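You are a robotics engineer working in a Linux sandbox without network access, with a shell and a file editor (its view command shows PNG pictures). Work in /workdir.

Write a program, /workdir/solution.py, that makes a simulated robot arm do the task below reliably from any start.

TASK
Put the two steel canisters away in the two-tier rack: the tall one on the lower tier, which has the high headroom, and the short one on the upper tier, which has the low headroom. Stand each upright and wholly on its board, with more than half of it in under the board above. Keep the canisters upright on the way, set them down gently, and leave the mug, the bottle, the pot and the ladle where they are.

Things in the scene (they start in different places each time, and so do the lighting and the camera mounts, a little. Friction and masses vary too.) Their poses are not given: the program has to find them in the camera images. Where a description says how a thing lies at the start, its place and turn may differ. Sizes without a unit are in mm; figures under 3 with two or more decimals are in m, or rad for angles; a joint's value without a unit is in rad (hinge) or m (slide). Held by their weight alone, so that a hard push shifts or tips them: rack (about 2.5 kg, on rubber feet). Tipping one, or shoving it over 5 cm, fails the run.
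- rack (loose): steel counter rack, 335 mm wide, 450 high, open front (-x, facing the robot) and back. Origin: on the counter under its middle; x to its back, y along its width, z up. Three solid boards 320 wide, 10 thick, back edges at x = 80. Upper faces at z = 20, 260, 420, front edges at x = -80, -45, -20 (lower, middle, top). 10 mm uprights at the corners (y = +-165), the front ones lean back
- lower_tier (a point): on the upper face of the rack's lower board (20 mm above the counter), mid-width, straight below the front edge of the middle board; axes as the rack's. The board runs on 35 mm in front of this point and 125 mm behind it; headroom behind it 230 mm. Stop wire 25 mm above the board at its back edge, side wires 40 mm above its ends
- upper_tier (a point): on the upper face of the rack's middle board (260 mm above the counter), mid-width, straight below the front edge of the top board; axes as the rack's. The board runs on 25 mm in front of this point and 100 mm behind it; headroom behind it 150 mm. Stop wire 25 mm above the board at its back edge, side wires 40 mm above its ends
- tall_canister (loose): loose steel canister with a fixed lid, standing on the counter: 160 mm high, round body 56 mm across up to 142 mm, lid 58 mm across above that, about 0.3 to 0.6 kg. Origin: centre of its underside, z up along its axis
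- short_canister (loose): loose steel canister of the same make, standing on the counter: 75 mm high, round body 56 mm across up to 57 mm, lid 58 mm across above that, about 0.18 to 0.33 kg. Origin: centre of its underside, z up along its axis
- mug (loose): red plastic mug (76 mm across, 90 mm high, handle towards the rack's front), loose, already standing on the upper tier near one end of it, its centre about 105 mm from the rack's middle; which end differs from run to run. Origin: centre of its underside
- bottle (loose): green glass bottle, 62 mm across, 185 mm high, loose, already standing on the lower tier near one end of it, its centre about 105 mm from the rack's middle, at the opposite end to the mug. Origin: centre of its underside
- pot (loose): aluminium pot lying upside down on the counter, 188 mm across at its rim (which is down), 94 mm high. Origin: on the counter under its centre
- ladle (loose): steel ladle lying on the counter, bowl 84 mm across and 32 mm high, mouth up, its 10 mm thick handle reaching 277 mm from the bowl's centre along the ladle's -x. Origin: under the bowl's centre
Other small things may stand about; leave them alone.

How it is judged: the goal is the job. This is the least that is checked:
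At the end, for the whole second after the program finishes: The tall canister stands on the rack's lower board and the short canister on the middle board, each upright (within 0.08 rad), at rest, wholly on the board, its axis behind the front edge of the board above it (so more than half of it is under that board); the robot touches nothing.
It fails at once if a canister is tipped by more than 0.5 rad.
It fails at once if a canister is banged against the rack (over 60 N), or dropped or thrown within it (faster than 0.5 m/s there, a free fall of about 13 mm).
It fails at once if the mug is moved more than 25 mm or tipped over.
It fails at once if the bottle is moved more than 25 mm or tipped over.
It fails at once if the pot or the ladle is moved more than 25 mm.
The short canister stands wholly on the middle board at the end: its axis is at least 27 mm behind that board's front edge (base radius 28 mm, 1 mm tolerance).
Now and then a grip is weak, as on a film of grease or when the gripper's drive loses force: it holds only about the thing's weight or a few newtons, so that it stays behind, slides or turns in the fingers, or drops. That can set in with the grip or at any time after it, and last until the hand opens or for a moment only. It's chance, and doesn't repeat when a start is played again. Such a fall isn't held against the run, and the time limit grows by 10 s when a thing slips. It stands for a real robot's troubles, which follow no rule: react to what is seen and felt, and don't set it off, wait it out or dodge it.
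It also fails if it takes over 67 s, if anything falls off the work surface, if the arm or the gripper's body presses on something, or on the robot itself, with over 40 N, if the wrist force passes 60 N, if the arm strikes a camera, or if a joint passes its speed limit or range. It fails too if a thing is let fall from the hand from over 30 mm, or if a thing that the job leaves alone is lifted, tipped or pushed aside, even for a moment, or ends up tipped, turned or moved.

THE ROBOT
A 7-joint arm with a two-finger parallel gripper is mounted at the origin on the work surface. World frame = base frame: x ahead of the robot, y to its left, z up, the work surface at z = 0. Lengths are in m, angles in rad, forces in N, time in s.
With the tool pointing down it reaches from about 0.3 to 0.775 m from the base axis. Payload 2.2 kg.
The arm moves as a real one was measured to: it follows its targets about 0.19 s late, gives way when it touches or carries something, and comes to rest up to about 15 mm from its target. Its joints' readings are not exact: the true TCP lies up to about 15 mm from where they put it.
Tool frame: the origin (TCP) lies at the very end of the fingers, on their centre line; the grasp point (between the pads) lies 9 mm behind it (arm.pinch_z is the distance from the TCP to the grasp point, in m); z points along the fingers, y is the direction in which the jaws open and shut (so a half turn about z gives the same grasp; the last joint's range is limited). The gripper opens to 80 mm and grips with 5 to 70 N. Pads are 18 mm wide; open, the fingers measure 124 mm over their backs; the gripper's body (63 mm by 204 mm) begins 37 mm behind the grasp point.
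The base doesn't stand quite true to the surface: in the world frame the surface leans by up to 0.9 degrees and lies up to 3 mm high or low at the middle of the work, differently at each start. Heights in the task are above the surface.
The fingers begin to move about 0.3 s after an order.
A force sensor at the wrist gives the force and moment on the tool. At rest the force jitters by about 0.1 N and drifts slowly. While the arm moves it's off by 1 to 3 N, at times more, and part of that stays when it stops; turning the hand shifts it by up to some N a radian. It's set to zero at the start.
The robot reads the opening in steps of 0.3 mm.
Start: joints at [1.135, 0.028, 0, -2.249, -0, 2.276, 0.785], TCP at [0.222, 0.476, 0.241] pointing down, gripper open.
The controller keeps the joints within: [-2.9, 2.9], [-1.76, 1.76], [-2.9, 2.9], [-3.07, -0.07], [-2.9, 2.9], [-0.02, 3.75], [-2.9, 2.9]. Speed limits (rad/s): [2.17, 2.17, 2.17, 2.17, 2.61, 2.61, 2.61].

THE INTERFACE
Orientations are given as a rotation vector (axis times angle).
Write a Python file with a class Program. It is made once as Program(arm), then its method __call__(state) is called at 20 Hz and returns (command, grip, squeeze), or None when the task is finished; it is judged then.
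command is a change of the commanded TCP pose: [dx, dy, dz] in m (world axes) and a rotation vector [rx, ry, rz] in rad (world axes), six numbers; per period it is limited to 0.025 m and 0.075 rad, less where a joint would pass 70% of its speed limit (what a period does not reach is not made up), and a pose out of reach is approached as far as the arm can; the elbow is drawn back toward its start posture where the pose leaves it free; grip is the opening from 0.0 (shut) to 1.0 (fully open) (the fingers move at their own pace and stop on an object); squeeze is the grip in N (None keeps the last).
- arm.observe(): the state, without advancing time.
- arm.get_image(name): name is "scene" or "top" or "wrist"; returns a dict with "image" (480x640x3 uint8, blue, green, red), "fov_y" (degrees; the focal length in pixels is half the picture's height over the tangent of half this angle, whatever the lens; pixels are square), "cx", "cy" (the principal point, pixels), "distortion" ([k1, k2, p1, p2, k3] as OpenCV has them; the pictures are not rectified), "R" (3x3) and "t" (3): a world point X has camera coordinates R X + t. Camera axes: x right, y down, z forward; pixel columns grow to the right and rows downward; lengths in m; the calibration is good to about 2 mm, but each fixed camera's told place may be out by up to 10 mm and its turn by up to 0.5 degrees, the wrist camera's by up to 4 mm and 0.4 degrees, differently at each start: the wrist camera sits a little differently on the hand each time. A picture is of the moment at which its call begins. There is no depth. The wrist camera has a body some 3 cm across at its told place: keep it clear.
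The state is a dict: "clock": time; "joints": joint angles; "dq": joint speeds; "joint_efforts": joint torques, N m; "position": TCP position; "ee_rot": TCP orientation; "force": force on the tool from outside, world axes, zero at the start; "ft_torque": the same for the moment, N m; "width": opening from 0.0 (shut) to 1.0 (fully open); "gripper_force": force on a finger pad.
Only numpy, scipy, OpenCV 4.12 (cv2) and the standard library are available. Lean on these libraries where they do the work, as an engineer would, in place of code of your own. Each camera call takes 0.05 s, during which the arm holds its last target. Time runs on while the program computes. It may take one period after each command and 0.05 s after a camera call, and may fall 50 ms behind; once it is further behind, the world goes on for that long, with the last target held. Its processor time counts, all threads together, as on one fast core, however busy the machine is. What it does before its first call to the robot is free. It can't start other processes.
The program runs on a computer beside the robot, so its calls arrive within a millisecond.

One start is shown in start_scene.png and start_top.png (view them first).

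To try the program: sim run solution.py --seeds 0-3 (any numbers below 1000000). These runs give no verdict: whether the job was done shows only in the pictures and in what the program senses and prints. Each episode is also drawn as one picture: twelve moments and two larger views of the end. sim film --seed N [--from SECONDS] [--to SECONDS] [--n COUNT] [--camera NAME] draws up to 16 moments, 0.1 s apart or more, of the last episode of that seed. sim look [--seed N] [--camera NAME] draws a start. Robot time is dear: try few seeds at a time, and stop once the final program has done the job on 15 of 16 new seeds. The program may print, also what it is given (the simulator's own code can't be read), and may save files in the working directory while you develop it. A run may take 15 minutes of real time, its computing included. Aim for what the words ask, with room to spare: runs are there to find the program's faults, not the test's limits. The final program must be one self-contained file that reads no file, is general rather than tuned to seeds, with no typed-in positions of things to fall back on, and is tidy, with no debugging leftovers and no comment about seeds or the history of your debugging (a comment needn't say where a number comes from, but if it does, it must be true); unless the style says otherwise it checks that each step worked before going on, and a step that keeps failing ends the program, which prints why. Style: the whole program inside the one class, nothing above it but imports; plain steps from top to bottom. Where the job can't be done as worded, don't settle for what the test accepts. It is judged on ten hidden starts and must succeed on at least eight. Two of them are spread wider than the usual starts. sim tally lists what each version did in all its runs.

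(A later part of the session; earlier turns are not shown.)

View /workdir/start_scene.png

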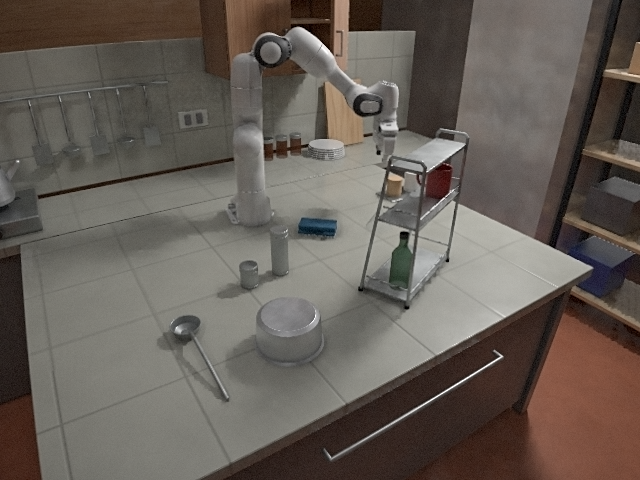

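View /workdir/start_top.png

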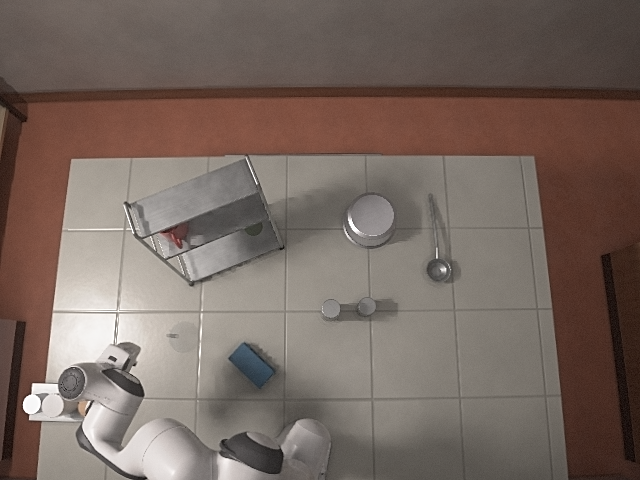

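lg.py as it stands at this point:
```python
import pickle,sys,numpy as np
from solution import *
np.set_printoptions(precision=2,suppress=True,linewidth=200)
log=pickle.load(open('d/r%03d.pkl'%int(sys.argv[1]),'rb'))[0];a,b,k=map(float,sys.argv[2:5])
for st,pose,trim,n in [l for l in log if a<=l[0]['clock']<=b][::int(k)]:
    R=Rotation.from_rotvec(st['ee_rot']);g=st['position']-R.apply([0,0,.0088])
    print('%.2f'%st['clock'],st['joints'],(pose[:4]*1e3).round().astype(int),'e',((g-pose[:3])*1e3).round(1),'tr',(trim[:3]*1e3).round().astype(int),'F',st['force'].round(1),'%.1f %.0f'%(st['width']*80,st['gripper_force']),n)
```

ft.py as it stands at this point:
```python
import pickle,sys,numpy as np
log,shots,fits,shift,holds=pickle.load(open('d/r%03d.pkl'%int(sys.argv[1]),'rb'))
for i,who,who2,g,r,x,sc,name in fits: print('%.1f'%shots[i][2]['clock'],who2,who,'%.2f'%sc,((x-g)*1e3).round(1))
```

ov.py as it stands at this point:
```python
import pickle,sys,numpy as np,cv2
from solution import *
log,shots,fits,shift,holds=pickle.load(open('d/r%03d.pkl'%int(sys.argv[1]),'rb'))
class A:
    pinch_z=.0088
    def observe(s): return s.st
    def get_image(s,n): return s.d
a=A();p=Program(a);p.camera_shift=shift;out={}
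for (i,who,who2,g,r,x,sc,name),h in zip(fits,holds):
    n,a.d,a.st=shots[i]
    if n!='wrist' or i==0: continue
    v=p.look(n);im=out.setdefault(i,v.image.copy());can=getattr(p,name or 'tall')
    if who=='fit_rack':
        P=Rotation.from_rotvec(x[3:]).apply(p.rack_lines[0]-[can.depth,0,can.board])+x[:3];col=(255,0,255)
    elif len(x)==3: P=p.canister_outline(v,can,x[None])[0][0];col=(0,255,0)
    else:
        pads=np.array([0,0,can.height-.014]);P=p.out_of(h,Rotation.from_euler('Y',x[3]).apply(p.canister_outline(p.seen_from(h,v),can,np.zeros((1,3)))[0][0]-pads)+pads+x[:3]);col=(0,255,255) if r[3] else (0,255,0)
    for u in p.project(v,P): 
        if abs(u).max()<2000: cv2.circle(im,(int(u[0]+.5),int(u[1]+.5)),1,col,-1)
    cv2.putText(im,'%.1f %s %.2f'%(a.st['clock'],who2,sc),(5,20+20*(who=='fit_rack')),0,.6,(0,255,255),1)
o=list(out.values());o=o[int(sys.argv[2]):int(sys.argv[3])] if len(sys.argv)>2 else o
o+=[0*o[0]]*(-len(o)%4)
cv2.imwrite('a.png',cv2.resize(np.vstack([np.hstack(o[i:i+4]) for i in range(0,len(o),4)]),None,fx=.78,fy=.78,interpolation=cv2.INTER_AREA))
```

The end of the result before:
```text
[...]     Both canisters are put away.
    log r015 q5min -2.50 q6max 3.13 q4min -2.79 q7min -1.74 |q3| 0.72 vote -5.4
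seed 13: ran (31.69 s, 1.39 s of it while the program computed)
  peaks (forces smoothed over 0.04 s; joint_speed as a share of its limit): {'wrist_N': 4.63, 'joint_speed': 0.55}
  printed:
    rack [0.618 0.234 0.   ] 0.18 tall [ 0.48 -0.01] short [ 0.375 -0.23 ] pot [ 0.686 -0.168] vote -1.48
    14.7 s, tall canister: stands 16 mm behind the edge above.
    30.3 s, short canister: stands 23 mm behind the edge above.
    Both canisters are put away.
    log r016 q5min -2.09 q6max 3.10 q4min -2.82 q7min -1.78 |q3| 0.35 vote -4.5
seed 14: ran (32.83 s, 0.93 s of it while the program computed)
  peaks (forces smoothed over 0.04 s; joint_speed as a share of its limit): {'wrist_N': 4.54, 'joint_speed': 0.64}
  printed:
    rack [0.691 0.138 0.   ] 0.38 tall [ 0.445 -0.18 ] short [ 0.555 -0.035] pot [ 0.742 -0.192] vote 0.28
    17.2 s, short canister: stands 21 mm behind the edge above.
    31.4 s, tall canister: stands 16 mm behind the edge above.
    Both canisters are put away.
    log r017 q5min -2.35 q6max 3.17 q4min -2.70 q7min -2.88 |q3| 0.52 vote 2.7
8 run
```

```bash
cd /workdir; python3 lg.py 18 20.5 24 1; python3 ft.py 18 | tail -22;  python3 lg.py 12 28.5 31.5 2; sim film --seed 11 --from 21.5 --to 24.5 --n 12
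```

```text
20.50 [-0.41  0.19 -0.22 -2.53 -1.63  2.64  0.1 ] [  367  -322    85 -1556] e [-7.1 17.6 25.2] tr [ 3 -1 -4] F [-0.1  1.1  0.9] 80.0 0 fetch/pick/move
20.55 [-0.42  0.21 -0.22 -2.51 -1.64  2.64  0.1 ] [  367  -322    85 -1556] e [-5.2 12.3 21.1] tr [ 3 -2 -5] F [0.1 0.4 0.7] 80.0 0 fetch/pick/settle/wait
20.60 [-0.43  0.23 -0.22 -2.49 -1.65  2.65  0.1 ] [  367  -322    85 -1556] e [-3.5  7.3 16.1] tr [ 4 -2 -6] F [-0.  -0.4  0.2] 80.0 0 fetch/pick/settle/wait
20.65 [-0.44  0.26 -0.22 -2.47 -1.66  2.66  0.11] [  367  -322    85 -1556] e [-2.1  3.1 10.8] tr [ 4 -2 -7] F [ 0.2 -0.6  0. ] 80.0 0 fetch/pick/settle/wait
20.70 [-0.44  0.28 -0.22 -2.46 -1.66  2.66  0.11] [  367  -322    85 -1556] e [-1.1  0.2  5.4] tr [ 4 -2 -8] F [ 0.3 -0.3 -0.3] 80.0 0 fetch/pick/settle
20.75 [-0.45  0.3  -0.22 -2.45 -1.67  2.66  0.12] [  367  -323    84 -1556] e [-0.2 -0.6  1.6] tr [ 4 -2 -8] F [ 0.2 -0.3 -0.7] 80.0 0 fetch/pick/take/move
20.85 [-0.45  0.32 -0.21 -2.43 -1.68  2.66  0.14] [  367  -324    82 -1556] e [ 1.   0.6 -3.3] tr [ 4 -1 -7] F [ 0.2  0.  -0.3] 80.0 0 fetch/pick/take/move
20.90 [-0.45  0.32 -0.21 -2.43 -1.69  2.66  0.15] [  367  -327    79 -1556] e [ 1.6  3.5 -2.1] tr [ 4 -1 -6] F [-0.3  0.1 -0.4] 80.0 0 fetch/pick/take/move
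20.95 [-0.45  0.33 -0.21 -2.43 -1.69  2.66  0.16] [  366  -329    75 -1556] e [2.1 6.4 0.2] tr [ 4 -1 -5] F [-0.1  0.7 -0.4] 80.0 0 fetch/pick/take/move
21.00 [-0.45  0.33 -0.2  -2.43 -1.69  2.66  0.16] [  366  -332    72 -1556] e [2.6 8.9 3.4] tr [ 4 -1 -3] F [-0.1  1.   0.6] 80.0 0 fetch/pick/take/move
21.05 [-0.45  0.33 -0.2  -2.43 -1.7   2.66  0.16] [  366  -334    69 -1556] e [ 2.9 10.7  6.9] tr [ 3 -1 -2] F [0.  1.  0.3] 80.0 0 fetch/pick/take/move
21.10 [-0.46  0.33 -0.2  -2.43 -1.7   2.66  0.17] [  366  -337    66 -1556] e [ 2.9 11.7 10.5] tr [ 3 -1 -1] F [ 0.   1.1 -0. ] 80.0 0 fetch/pick/take/move
21.15 [-0.46  0.33 -0.2  -2.43 -1.71  2.67  0.17] [  366  -339    63 -1556] e [ 2.6 12.  13.8] tr [ 3 -1 -1] F [0.6 0.6 0.9] 80.0 0 fetch/pick/take/move
21.20 [-0.47  0.33 -0.2  -2.43 -1.72  2.67  0.17] [  366  -340    61 -1556] e [ 1.8 11.  15.7] tr [ 3 -1 -1] F [0.9 0.9 0.7] 80.0 0 fetch/pick/take/move
21.25 [-0.47  0.33 -0.2  -2.42 -1.73  2.67  0.18] [  365  -341    60 -1556] e [ 0.7  9.1 16. ] tr [ 3 -1 -2] F [0.5 1.  0.9] 80.0 0 fetch/pick/take/move
21.30 [-0.48  0.34 -0.2  -2.42 -1.74  2.67  0.19] [  365  -341    60 -1556] e [-0.4  6.5 14.8] tr [ 3 -1 -3] F [0.6 0.4 0.9] 80.0 0 fetch/pick/take/settle/wait
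21.35 [-0.49  0.34 -0.2  -2.41 -1.75  2.68  0.19] [  365  -341    60 -1556] e [-1.5  4.2 12.6] tr [ 3 -1 -4] F [-0.   0.2  0.6] 80.0 0 fetch/pick/take/settle/wait
21.40 [-0.5   0.35 -0.2  -2.41 -1.76  2.68  0.2 ] [  365  -341    60 -1556] e [-2.3  2.3  9.8] tr [ 3 -1 -5] F [-0.1 -0.1  0.5] 80.0 0 fetch/pick/take/settle/wait
21.45 [-0.5   0.36 -0.2  -2.4  -1.76  2.68  0.2 ] [  365  -341    60 -1556] e [-2.6  0.9  6.6] tr [ 4 -1 -6] F [-0.2 -0.   0.7] 80.0 0 fetch/pick/take/settle
21.50 [-0.51  0.37 -0.19 -2.39 -1.77  2.68  0.21] [  365  -341    60 -1556] e [-2.5  0.2  3.4] tr [ 4 -1 -7] F [ 0.  0. -0.] 80.0 0 fetch/pick/take/settle
21.55 [-0.51  0.38 -0.19 -2.39 -1.77  2.68  0.21] [  365  -341    60 -1556] e [-1.8 -0.1  0.4] tr [ 4 -1 -7] F [-0.2  0.2 -0.1] 80.0 0 fetch/pick/take/set_jaws/wait
21.60 [-0.51  0.39 -0.19 -2.38 -1.77  2.68  0.22] [  365  -341    60 -1556] e [-0.8 -0.  -2.1] tr [ 4 -1 -6] F [-0.1  0.  -0.3] 80.0 0 fetch/pick/take/set_jaws/wait
21.65 [-0.51  0.4  -0.18 -2.38 -1.77  2.68  0.22] [  365  -341    60 -1556] e [ 0.4  0.2 -3.9] tr [ 4 -1 -6] F [-0.1  0.9 -0.4] 80.0 0 fetch/pick/take/set_jaws/wait
21.70 [-0.51  0.4  -0.18 -2.38 -1.77  2.68  0.22] [  365  -341    60 -1556] e [ 1.4  0.4 -4.9] tr [ 4 -1 -5] F [-0.1  0.7 -0.3] 80.0 0 fetch/pick/take/set_jaws/wait
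21.75 [-0.52  0.4  -0.18 -2.37 -1.77  2.68  0.22] [  365  -341    60 -1556] e [ 2.3  0.6 -5.1] tr [ 4 -1 -4] F [ 0.2  0.6 -0. ] 80.0 0 fetch/pick/take/set_jaws/wait
21.80 [-0.52  0.4  -0.17 -2.37 -1.77  2.68  0.22] [  365  -341    60 -1556] e [ 2.8  0.6 -4.9] tr [ 3 -1 -4] F [0.3 0.5 0.2] 80.0 0 fetch/pick/take/set_jaws/wait
21.85 [-0.52  0.4  -0.17 -2.37 -1.77  2.68  0.22] [  365  -341    60 -1556] e [ 3.   0.3 -4.8] tr [ 3 -1 -3] F [0.1 0.5 0.3] 80.0 0 fetch/pick/take/set_jaws/wait
21.90 [-0.52  0.4  -0.17 -2.37 -1.77  2.68  0.22] [  365  -341    60 -1556] e [ 2.8 -0.  -4.8] tr [ 3 -1 -2] F [0.1 0.8 0.2] 77.9 0 fetch/pick/take/set_jaws/wait
21.95 [-0.52  0.4  -0.17 -2.37 -1.77  2.68  0.22] [  365  -341    60 -1556] e [ 2.4 -0.4 -4.8] tr [ 2 -1 -1] F [0.  0.6 0.3] 73.9 0 fetch/pick/take/set_jaws/wait
22.00 [-0.53  0.4  -0.17 -2.37 -1.77  2.68  0.22] [  365  -341    60 -1556] e [ 2.1 -0.9 -4.7] tr [ 2 -1 -1] F [-0.4  0.8  0.4] 69.1 0 fetch/pick/take/set_jaws/wait
22.05 [-0.53  0.4  -0.17 -2.37 -1.78  2.68  0.22] [  365  -341    60 -1556] e [ 1.8 -1.3 -4.6] tr [ 2 -1  0] F [-0.   0.8 -0.1] 64.4 0 fetch/pick/take/set_jaws/wait
22.10 [-0.53  0.4  -0.17 -2.37 -1.78  2.68  0.22] [  365  -341    60 -1556] e [ 1.7 -1.7 -4.3] tr [ 1 -1  1] F [-0.1  0.3 -0.2] 59.3 0 fetch/pick/take/set_jaws/wait
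22.15 [-0.53  0.4  -0.17 -2.37 -1.78  2.68  0.22] [  365  -341    60 -1556] e [ 1.7 -1.8 -4.1] tr [ 1 -1  1] F [ 0.2  0.3 -1.8] 56.1 55 fetch/pick/take/set_jaws/wait
22.20 [-0.53  0.4  -0.16 -2.37 -1.78  2.68  0.22] [  365  -341    60 -1556] e [ 1.8 -1.6 -4.2] tr [1 0 2] F [-0.3  0.2 -0.6] 56.1 55 fetch/pick/take/set_jaws/wait
22.25 [-0.54  0.4  -0.16 -2.37 -1.78  2.68  0.22] [  365  -341    62 -1556] e [ 2.  -1.4 -5.9] tr [1 0 3] F [ 0.3  0.2 -1.3] 56.1 55 fetch/pick/take/move
22.42 [-0.54  0.4  -0.16 -2.37 -1.78  2.68  0.22] [  365  -341    65 -1556] e [ 2.9 -0.5 -8.8] tr [0 0 3] F [ 0.3  0.3 -1.2] 56.6 16 fetch/pick/take/move
22.47 [-0.54  0.4  -0.16 -2.37 -1.78  2.68  0.22] [  365  -341    70 -1556] e [  3.1  -0.4 -13.7] tr [0 0 4] F [ 0.3  0.5 -1.4] 56.6 16 fetch/pick/take/move
22.52 [-0.54  0.4  -0.15 -2.37 -1.78  2.68  0.22] [  365  -341    75 -1556] e [  3.1  -0.3 -18.3] tr [-1  0  5] F [ 0.3  0.4 -1.6] 56.6 16 fetch/pick/take/move
22.57 [-0.54  0.39 -0.15 -2.37 -1.78  2.68  0.22] [  365  -341    79 -1556] e [  3.2  -0.4 -21.5] tr [-1  0  5] F [ 0.2  0.4 -1.9] 56.6 16 fetch/pick/take/move
22.62 [-0.54  0.39 -0.15 -2.38 -1.78  2.68  0.22] [  365  -341    82 -1556] e [  3.2  -0.7 -22. ] tr [-2  0  6] F [-0.   0.2 -2.1] 56.8 16 fetch/pick/take/move
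22.67 [-0.54  0.38 -0.15 -2.38 -1.78  2.68  0.21] [  365  -341    82 -1556] e [  3.3  -1.2 -19.8] tr [-2  0  6] F [-0.2  0.1 -2.2] 56.8 16 fetch/pick/take/move
22.72 [-0.55  0.37 -0.15 -2.38 -1.77  2.68  0.2 ] [  365  -341    82 -1556] e [  3.4  -1.8 -15.9] tr [-3  1  7] F [ 0.2  0.2 -2.2] 56.8 16 fetch/pick/take/wait
22.77 [-0.55  0.36 -0.15 -2.39 -1.77  2.68  0.19] [  365  -341    82 -1556] e [  3.5  -2.5 -11.3] tr [-3  1  8] F [-0.2 -1.8 -0.5] 55.6 16 fetch/pick/take/wait
22.82 [-0.55  0.35 -0.15 -2.39 -1.76  2.68  0.18] [  369  -344    76 -1556] e [0. 0. 0.] tr [-3  1  8] F [ 0.1 -0.3  0.9] 46.5 0 recover/set_jaws/wait
22.87 [-0.55  0.33 -0.15 -2.4  -1.75  2.68  0.17] [  369  -344    76 -1556] e [-0.2 -0.2  4.2] tr [-3  1  7] F [ 0.4 -0.1  0.8] 36.7 0 recover/set_jaws/wait
22.92 [-0.55  0.32 -0.15 -2.4  -1.75  2.68  0.16] [  369  -344    76 -1556] e [-0.5  0.3  7.4] tr [-3  1  6] F [-0.1  0.2  1.2] 26.7 0 recover/set_jaws/wait
22.97 [-0.55  0.32 -0.15 -2.41 -1.74  2.68  0.15] [  369  -344    76 -1556] e [-0.3  0.7  9.2] tr [-3  1  5] F [0.1 0.8 1.4] 16.8 0 recover/set_jaws/wait
23.02 [-0.56  0.32 -0.15 -2.41 -1.74  2.68  0.15] [  369  -344    76 -1556] e [-0.1  0.9  9.2] tr [-3  1  3] F [-0.2  0.5  0.5] 7.0 0 recover/set_jaws/wait
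23.07 [-0.56  0.32 -0.15 -2.41 -1.74  2.68  0.15] [  369  -344    76 -1556] e [-0.3  1.3  8.3] tr [-3  1  2] F [0.  0.2 0.6] 2.5 0 recover/set_jaws/wait
23.12 [-0.56  0.32 -0.14 -2.41 -1.74  2.67  0.15] [  369  -344    76 -1556] e [-0.9  1.8  6.8] tr [-3  0  1] F [0.5 0.3 0.1] 0.8 0 recover/set_jaws/wait
23.17 [-0.56  0.33 -0.14 -2.41 -1.74  2.67  0.15] [  369  -344    76 -1556] e [-1.6  2.3  5. ] tr [-3  0  0] F [-0.1  0.4  0.3] 3.0 0 recover/set_jaws/wait
23.22 [-0.56  0.33 -0.14 -2.41 -1.74  2.67  0.15] [  369  -344    76 -1556] e [-2.5  2.8  3. ] tr [-2  0  0] F [-0.2  0.3 -0.1] 7.0 0 recover/set_jaws/wait
23.27 [-0.56  0.33 -0.14 -2.41 -1.74  2.67  0.15] [  369  -344    76 -1556] e [-3.1  3.1  1.3] tr [-2 -1  0] F [ 0.1  0.2 -0.2] 11.6 0 recover/set_jaws/wait
23.32 [-0.56  0.34 -0.14 -2.41 -1.73  2.67  0.15] [  369  -344    76 -1556] e [-3.3  3.1  0.1] tr [-1 -1  0] F [-0.1  0.5 -0.4] 16.6 0 recover/set_jaws/wait
23.37 [-0.56  0.34 -0.14 -2.4  -1.73  2.67  0.15] [  369  -344    76 -1556] e [-3.1  2.9 -0.5] tr [-1 -2  0] F [-0.   0.8 -0.1] 21.4 0 recover/set_jaws/wait
23.42 [-0.56  0.34 -0.14 -2.4  -1.73  2.67  0.15] [  369  -344    76 -1556] e [-2.6  2.3 -0.5] tr [-1 -2  0] F [-0.   0.9 -0.1] 26.4 0 recover/set_jaws/wait
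23.47 [-0.56  0.34 -0.14 -2.4  -1.73  2.67  0.15] [  369  -344    76 -1556] e [-1.8  1.6 -0.1] tr [ 0 -2  0] F [0.4 0.6 0.1] 31.4 0 recover/set_jaws/wait
23.52 [-0.56  0.34 -0.14 -2.4  -1.73  2.67  0.15] [  369  -344    76 -1556] e [-1.   0.9  0.5] tr [ 0 -2  0] F [0.  1.  0.3] 36.2 0 recover/set_jaws/wait
23.57 [-0.56  0.34 -0.14 -2.4  -1.73  2.67  0.15] [  369  -344    76 -1556] e [-0.3  0.3  1. ] tr [ 0 -3 -1] F [0.3 0.4 0.3] 41.2 0 recover/set_jaws/wait
23.62 [-0.56  0.34 -0.14 -2.39 -1.73  2.67  0.15] [  369  -344    76 -1556] e [ 0.2 -0.1  1.4] tr [ 0 -3 -1] F [0.2 0.5 0.4] 46.3 0 recover/set_jaws/wait
23.67 [-0.56  0.34 -0.14 -2.39 -1.73  2.67  0.15] [  369  -344    76 -1556] e [ 0.3 -0.2  1.5] tr [ 0 -2 -1] F [0.2 0.6 0.4] 51.3 0 recover/set_jaws/wait
23.72 [-0.56  0.34 -0.14 -2.39 -1.73  2.67  0.15] [  369  -344    76 -1556] e [ 0.3 -0.2  1.4] tr [ 0 -2 -1] F [-0.1  0.8  0.4] 56.1 0 recover/set_jaws/wait
23.77 [-0.56  0.34 -0.14 -2.39 -1.73  2.67  0.15] [  369  -344    76 -1556] e [ 0.3 -0.1  1.3] tr [ 0 -2 -1] F [-0.2  0.8  0.5] 61.1 0 recover/set_jaws/wait
23.82 [-0.56  0.34 -0.13 -2.39 -1.73  2.67  0.15] [  369  -344    76 -1556] e [0.2 0.  1.1] tr [ 0 -2 -2] F [-0.1  0.8  0.1] 66.1 0 recover/set_jaws/wait
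23.87 [-0.56  0.34 -0.13 -2.39 -1.73  2.67  0.15] [  369  -344    76 -1556] e [0.2 0.1 0.8] tr [ 0 -2 -2] F [0.  0.6 0.1] 71.2 0 recover/set_jaws/wait
23.92 [-0.56  0.34 -0.13 -2.39 -1.73  2.66  0.15] [  369  -344    76 -1556] e [0.1 0.2 0.5] tr [ 0 -3 -2] F [-0.   0.3  0. ] 75.9 0 recover/set_jaws/wait
23.97 [-0.57  0.34 -0.13 -2.39 -1.73  2.66  0.15] [  369  -344    76 -1556] e [-0.   0.3  0.2] tr [ 0 -3 -2] F [0.1 0.5 0.1] 78.7 0 recover/set_jaws/wait
14.2 set_down measure_hold 0.46 [-3.5  0.3  9.7  0. ]
14.2 set_down measure_hold 0.47 [-3.   0.5  9.7 -5.6]
15.9 inspect locate 0.51 [ 3.2  4.7 -1.2]
15.9 inspect fit_rack 0.21 [-0.9  1.4  0.1 -6.4  5.6 -6.2]
19.9 pick locate 0.58 [ 17.2 -11.2   0.9]
20.8 pick locate 0.46 [-1.7  0.6 -1.4]
22.2 take measure_hold 0.57 [-2.1  1.9 10.1  0. ]
22.2 take measure_hold 0.58 [-2.3  1.8 10.2 -4.8]
25.0 recover locate 0.24 [ -2.4  36.  -27.2]
33.2 pick locate 0.58 [ 17.8 -13.2   0.1]
34.1 pick locate 0.44 [-1.7  0.7 -0.9]
35.6 take measure_hold 0.52 [-2.6  1.2 10.4  0. ]
35.6 take measure_hold 0.58 [ -4.4   1.2  11.  -35.9]
36.3 take measure_hold 0.48 [0.  0.2 8.  0. ]
40.9 locate_rack measure_hold 0.51 [0.7 0.2 7.1 0. ]
40.9 locate_rack fit_rack 0.32 [ 1.6 -0.6  3.   0.4 -5.4 -5.8]
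42.3 locate_rack measure_hold 0.51 [ 0.1 -0.3  7.7  0. ]
42.3 locate_rack fit_rack 0.19 [ 1.2 -5.3 -2.8  7.2  6.7 12.2]
43.7 insert measure_hold 0.49 [-0.6  0.   8.5  0. ]
44.4 set_down measure_hold 0.51 [-0.6 -0.1  8.4  0. ]
46.1 inspect locate 0.42 [ 3.7  2.3 -1.2]
46.1 inspect fit_rack 0.24 [-1.   1.8  0.1 -2.7  3.4 -3.5]
28.50 [ 0.03  0.1   0.08 -2.18  0.35  2.96 -2.84] [662  54 337 286] e [-6.9  5.5  2.9] tr [9 1 5] F [-0.9  1.1 -2.5] 56.1 55 carry_to_rack/settle/wait
28.60 [-0.07  0.12  0.19 -2.16  0.35  2.96 -2.85] [662  54 337 286] e [-2.   4.4 -0.7] tr [ 9 -1  5] F [-0.3  1.2 -3.2] 56.1 55 carry_to_rack/settle/wait
28.70 [-0.16  0.13  0.27 -2.15  0.35  2.95 -2.87] [663  54 337 286] e [ 0.3 -0.2 -1.9] tr [ 9 -1  6] F [-0.7  0.1 -3. ] 56.1 55 insert/move
28.91 [-0.26  0.14  0.36 -2.14  0.35  2.94 -2.88] [667  55 334 286] e [-1.1 -7.   3.3] tr [7 0 6] F [-1.  -0.4 -2.6] 56.1 55 insert/move
29.01 [-0.27  0.14  0.37 -2.14  0.34  2.94 -2.88] [672  57 331 286] e [-5.8 -6.8  7. ] tr [7 2 6] F [-1.3 -0.2 -2.6] 56.1 55 insert/move
29.11 [-0.26  0.14  0.37 -2.14  0.32  2.94 -2.87] [677  58 328 286] e [-10.8  -4.5   8.6] tr [6 2 5] F [-0.7  0.3 -2. ] 56.1 55 insert/move
29.21 [-0.26  0.15  0.37 -2.13  0.29  2.94 -2.84] [683  60 326 286] e [-14.8  -2.    7.5] tr [6 2 5] F [-1.4  0.7 -2.5] 56.1 55 insert/move
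29.31 [-0.25  0.17  0.37 -2.12  0.28  2.94 -2.83] [688  61 326 286] e [-17.3  -1.3   4.4] tr [7 1 5] F [-1.7  0.6 -3. ] 56.1 55 insert/move
29.41 [-0.25  0.19  0.36 -2.1   0.26  2.94 -2.81] [694  63 326 287] e [-17.5  -3.    1.8] tr [9 1 4] F [-0.8  0.9 -2.7] 56.1 55 insert/move
29.51 [-0.24  0.21  0.35 -2.08  0.24  2.94 -2.79] [700  65 326 287] e [-15.9  -5.4   0.6] tr [9 1 4] F [-1.  -0.1 -2.9] 56.1 55 insert/move
29.61 [-0.23  0.23  0.33 -2.05  0.21  2.94 -2.77] [705  67 326 287] e [-14.2  -6.6   0. ] tr [9 1 4] F [-0.5 -0.4 -2.2] 56.1 55 insert/move
29.71 [-0.21  0.25  0.32 -2.03  0.2   2.94 -2.76] [710  68 326 287] e [-12.1  -5.5  -0.3] tr [9 2 4] F [-1.2 -0.  -2.3] 56.1 55 insert/move
29.81 [-0.2   0.27  0.31 -2.01  0.18  2.94 -2.74] [711  68 326 287] e [-7.2 -2.1 -0.3] tr [9 2 4] F [-1.   0.4 -2.3] 56.1 55 insert/settle/wait
29.91 [-0.19  0.28  0.3  -1.99  0.17  2.93 -2.73] [711  68 326 287] e [-2.7  0.9 -0.4] tr [8 2 5] F [-0.7  0.9 -2.2] 56.1 55 insert/settle/wait
30.01 [-0.18  0.29  0.3  -1.98  0.17  2.93 -2.72] [711  68 325 287] e [0.1 1.8 0.3] tr [9 1 5] F [-0.8  1.  -2.5] 56.1 55 insert/set_down
30.16 [-0.17  0.29  0.29 -1.97  0.16  2.92 -2.72] [711  68 323 287] e [ 2.1 -0.1  2.3] tr [8 1 5] F [-0.9  0.6 -2.5] 56.1 55 insert/set_down
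30.26 [-0.17  0.29  0.29 -1.97  0.16  2.92 -2.72] [711  68 321 287] e [ 2.4 -1.1  4.1] tr [7 1 5] F [-0.8  0.6 -2.3] 56.1 55 insert/set_down
30.36 [-0.17  0.29  0.29 -1.97  0.16  2.92 -2.72] [711  68 319 287] e [ 2.4 -0.9  5.2] tr [6 1 5] F [-0.8  0.5 -2.6] 56.1 55 insert/set_down
30.46 [-0.17  0.29  0.28 -1.97  0.16  2.92 -2.72] [711  68 318 287] e [2.3 0.2 5.6] tr [6 2 4] F [-0.9  0.3 -2.1] 56.1 55 insert/set_down
30.56 [-0.17  0.3   0.28 -1.97  0.16  2.92 -2.72] [711  68 316 287] e [2.2 1.1 5.4] tr [5 1 4] F [-0.9  0.3 -2.6] 56.1 55 insert/set_down
30.66 [-0.17  0.3   0.28 -1.97  0.16  2.92 -2.72] [713  69 319 287] e [0. 0. 1.] tr [5 1 4] F [-1.1  0.8  0.1] 56.1 55 insert/set_down/set_jaws/wait
30.81 [-0.17  0.3   0.28 -1.97  0.16  2.92 -2.72] [713  69 319 287] e [ 0. -0.  1.] tr [5 1 3] F [-1.5  0.9  0.9] 56.1 55 insert/set_down/set_jaws/wait
30.91 [-0.16  0.3   0.28 -1.97  0.16  2.92 -2.72] [713  69 319 287] e [0.2 0.  1.1] tr [5 1 3] F [-1.2  0.4 -0. ] 56.1 55 insert/set_down/set_jaws/wait
31.01 [-0.16  0.3   0.27 -1.97  0.16  2.92 -2.72] [713  69 319 287] e [0.3 0.1 1.1] tr [5 1 3] F [-1.3  0.2  0.2] 56.1 55 insert/set_down/set_jaws/wait
31.11 [-0.16  0.3   0.27 -1.97  0.16  2.92 -2.72] [713  69 319 287] e [0.3 0.1 1. ] tr [5 1 2] F [-0.8  0.4 -0.2] 62.4 0 insert/set_down/set_jaws/wait
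31.21 [-0.15  0.3   0.27 -1.97  0.16  2.92 -2.72] [713  69 319 287] e [0.3 0.2 0.9] tr [5 1 2] F [-0.8  0.5 -0.2] 71.7 0 insert/set_down/set_jaws/wait
31.31 [-0.15  0.3   0.27 -1.97  0.16  2.92 -2.72] [711  69 320 287] e [2.4 0.9 0.1] tr [4 1 2] F [-1.1  0.6 -0.3] 78.7 0 back_away/move
31.41 [-0.15  0.3   0.27 -1.97  0.16  2.92 -2.72] [701  65 324 287] e [12.7  4.5 -3.8] tr [4 1 2] F [-1.1  0.6 -0. ] 80.0 0 back_away/move
picture: /workdir/pics/part_0_11.png
```

View /workdir/pics/part_0_11.png

```bash
cd /workdir; python3 ov.py 18 11 15;  python3 lg.py 18 24 27 3
```

View /workdir/a.png

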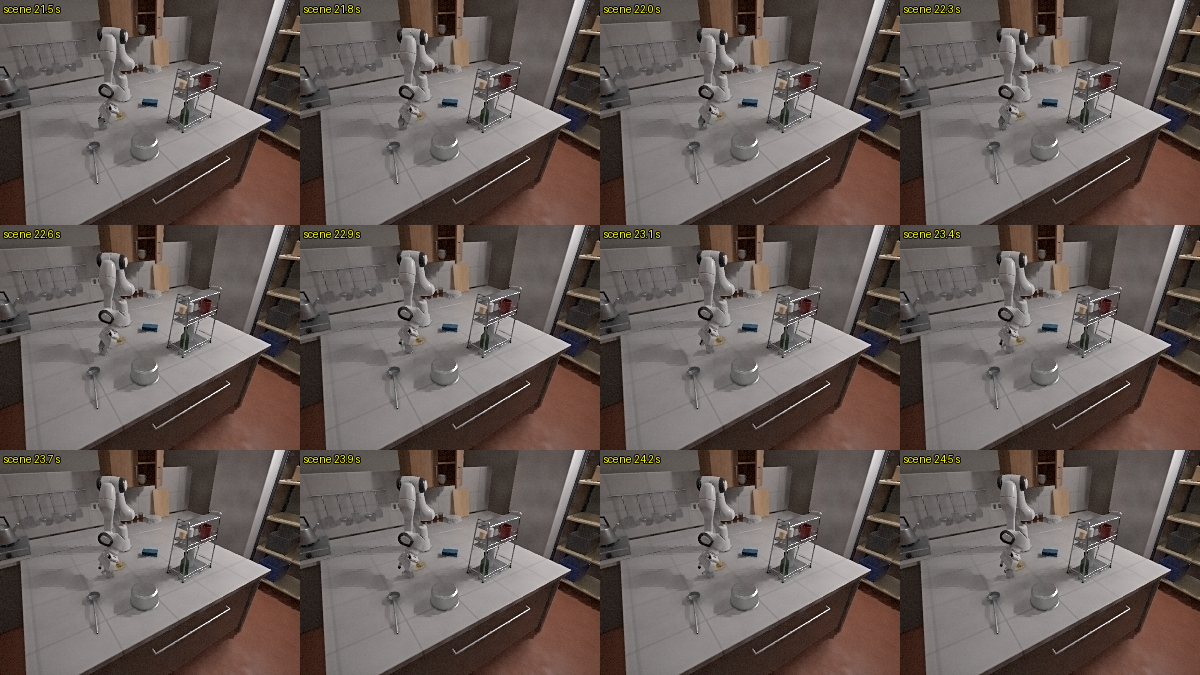

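```text
24.02 [-0.57  0.34 -0.13 -2.39 -1.73  2.66  0.15] [  369  -343    78 -1556] e [-0.1 -1.1 -1.7] tr [ 0 -3 -2] F [0.  0.6 0.3] 79.5 0 recover/back_away/move
24.17 [-0.57  0.35 -0.13 -2.39 -1.73  2.66  0.15] [  369  -331    92 -1556] e [  0.1 -13.  -16.2] tr [ 0 -3 -2] F [-0.3  0.4  0. ] 80.0 0 recover/back_away/move
24.32 [-0.57  0.34 -0.12 -2.39 -1.7   2.66  0.13] [  369  -317   108 -1556] e [  3.  -23.6 -31. ] tr [-1 -3 -1] F [-0.3  0.3 -0.4] 80.0 0 recover/back_away/move
24.47 [-0.56  0.31 -0.11 -2.41 -1.66  2.65  0.1 ] [  368  -304   124 -1556] e [  6.9 -29.1 -37.3] tr [-3 -1  3] F [-0.1  0.8 -0.3] 80.0 0 recover/back_away/move
24.62 [-0.55  0.23 -0.09 -2.46 -1.6   2.63  0.05] [  368  -296   133 -1556] e [  7.4 -22.6 -26.7] tr [-7  2  7] F [-0.1 -0.3 -0. ] 80.0 0 recover/back_away/move
24.77 [-0.54  0.15 -0.07 -2.52 -1.55  2.6   0.01] [  368  -296   133 -1556] e [ 4.8 -6.  -4.6] tr [-9  4  8] F [0.1 1.  1.9] 80.0 0 recover/back_away/wait
24.92 [-0.53  0.09 -0.07 -2.56 -1.53  2.59 -0.01] [  368  -296   133 -1556] e [-1.7  2.3  5.6] tr [-9  4  6] F [-0.3  0.4  0.7] 80.0 0 recover/back_away/wait
25.12 [-0.53  0.09 -0.07 -2.57 -1.52  2.59 -0.01] [  368  -296   145 -1556] e [-5.2  4.  -6.9] tr [-7  2  4] F [ 0.2  0.4 -0.2] 80.0 0 recover/search_counter/move
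25.27 [-0.53  0.09 -0.07 -2.57 -1.51  2.59 -0.03] [  368  -296   174 -1556] e [ -4.8   3.8 -35.7] tr [-5  0  3] F [-0.1  0.  -0.3] 80.0 0 recover/search_counter/move
25.42 [-0.53  0.07 -0.07 -2.56 -1.45  2.59 -0.1 ] [  370  -293   216 -1546] e [ -2.2  -3.2 -67.5] tr [-4 -1  3] F [-0.   0.4 -1.8] 80.0 0 recover/search_counter/move
25.57 [-0.53  0.   -0.06 -2.56 -1.34  2.57 -0.22] [  378  -278   249 -1502] e [ -3.  -23.3 -67.5] tr [-6  1  6] F [-0.3  0.  -1. ] 80.0 0 recover/search_counter/move
25.72 [-0.53 -0.11 -0.04 -2.57 -1.23  2.54 -0.37] [  392  -251   265 -1422] e [ -8.2 -45.5 -36.6] tr [-10   4   8] F [0.8 0.4 1.4] 80.0 0 recover/search_counter/move
25.87 [-0.5  -0.23 -0.01 -2.61 -1.13  2.52 -0.48] [  410  -216   270 -1316] e [-20.9 -54.9  -7. ] tr [-14   6   5] F [-0.1 -0.3  2.3] 80.0 0 recover/search_counter/move
26.02 [-0.46 -0.3   0.03 -2.65 -1.08  2.51 -0.54] [  426  -179   275 -1212] e [-29.7 -53.1  -1.5] tr [-15   4   2] F [-0.4  1.  -0.4] 80.0 0 recover/search_counter/move
26.17 [-0.42 -0.31  0.07 -2.67 -1.06  2.52 -0.57] [  436  -140   279 -1113] e [-29.3 -58.6  -6.1] tr [-12   1   1] F [-0.   0.8  0.6] 80.0 0 recover/search_counter/move
26.32 [-0.38 -0.31  0.11 -2.67 -1.05  2.55 -0.61] [  442   -98   282 -1018] e [-17.6 -67.   -8.6] tr [-9  0  2] F [ 0.1 -0.   0.5] 80.0 0 recover/search_counter/move
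26.47 [-0.34 -0.32  0.14 -2.67 -1.02  2.57 -0.64] [ 445  -55  285 -925] e [ -5.4 -71.6  -7.7] tr [-8 -1  3] F [ 0.1 -0.1  1.4] 80.0 0 recover/search_counter/move
26.62 [-0.28 -0.35  0.19 -2.68 -0.98  2.57 -0.67] [ 447  -12  288 -832] e [ -0.4 -70.3  -5. ] tr [-9 -1  3] F [ 0.4 -0.5  0.7] 80.0 0 recover/search_counter/move
26.77 [-0.22 -0.38  0.23 -2.7  -0.95  2.58 -0.69] [ 450   31  291 -739] e [ -2.7 -67.9  -3.9] tr [-11  -2   3] F [0.6 1.5 0.6] 80.0 0 recover/search_counter/move
26.92 [-0.16 -0.4   0.26 -2.71 -0.92  2.59 -0.71] [ 446   74  294 -649] e [ -1.1 -68.6  -4. ] tr [-10  -4   2] F [-0.6  1.2  0.3] 80.0 0 recover/search_counter/move
```

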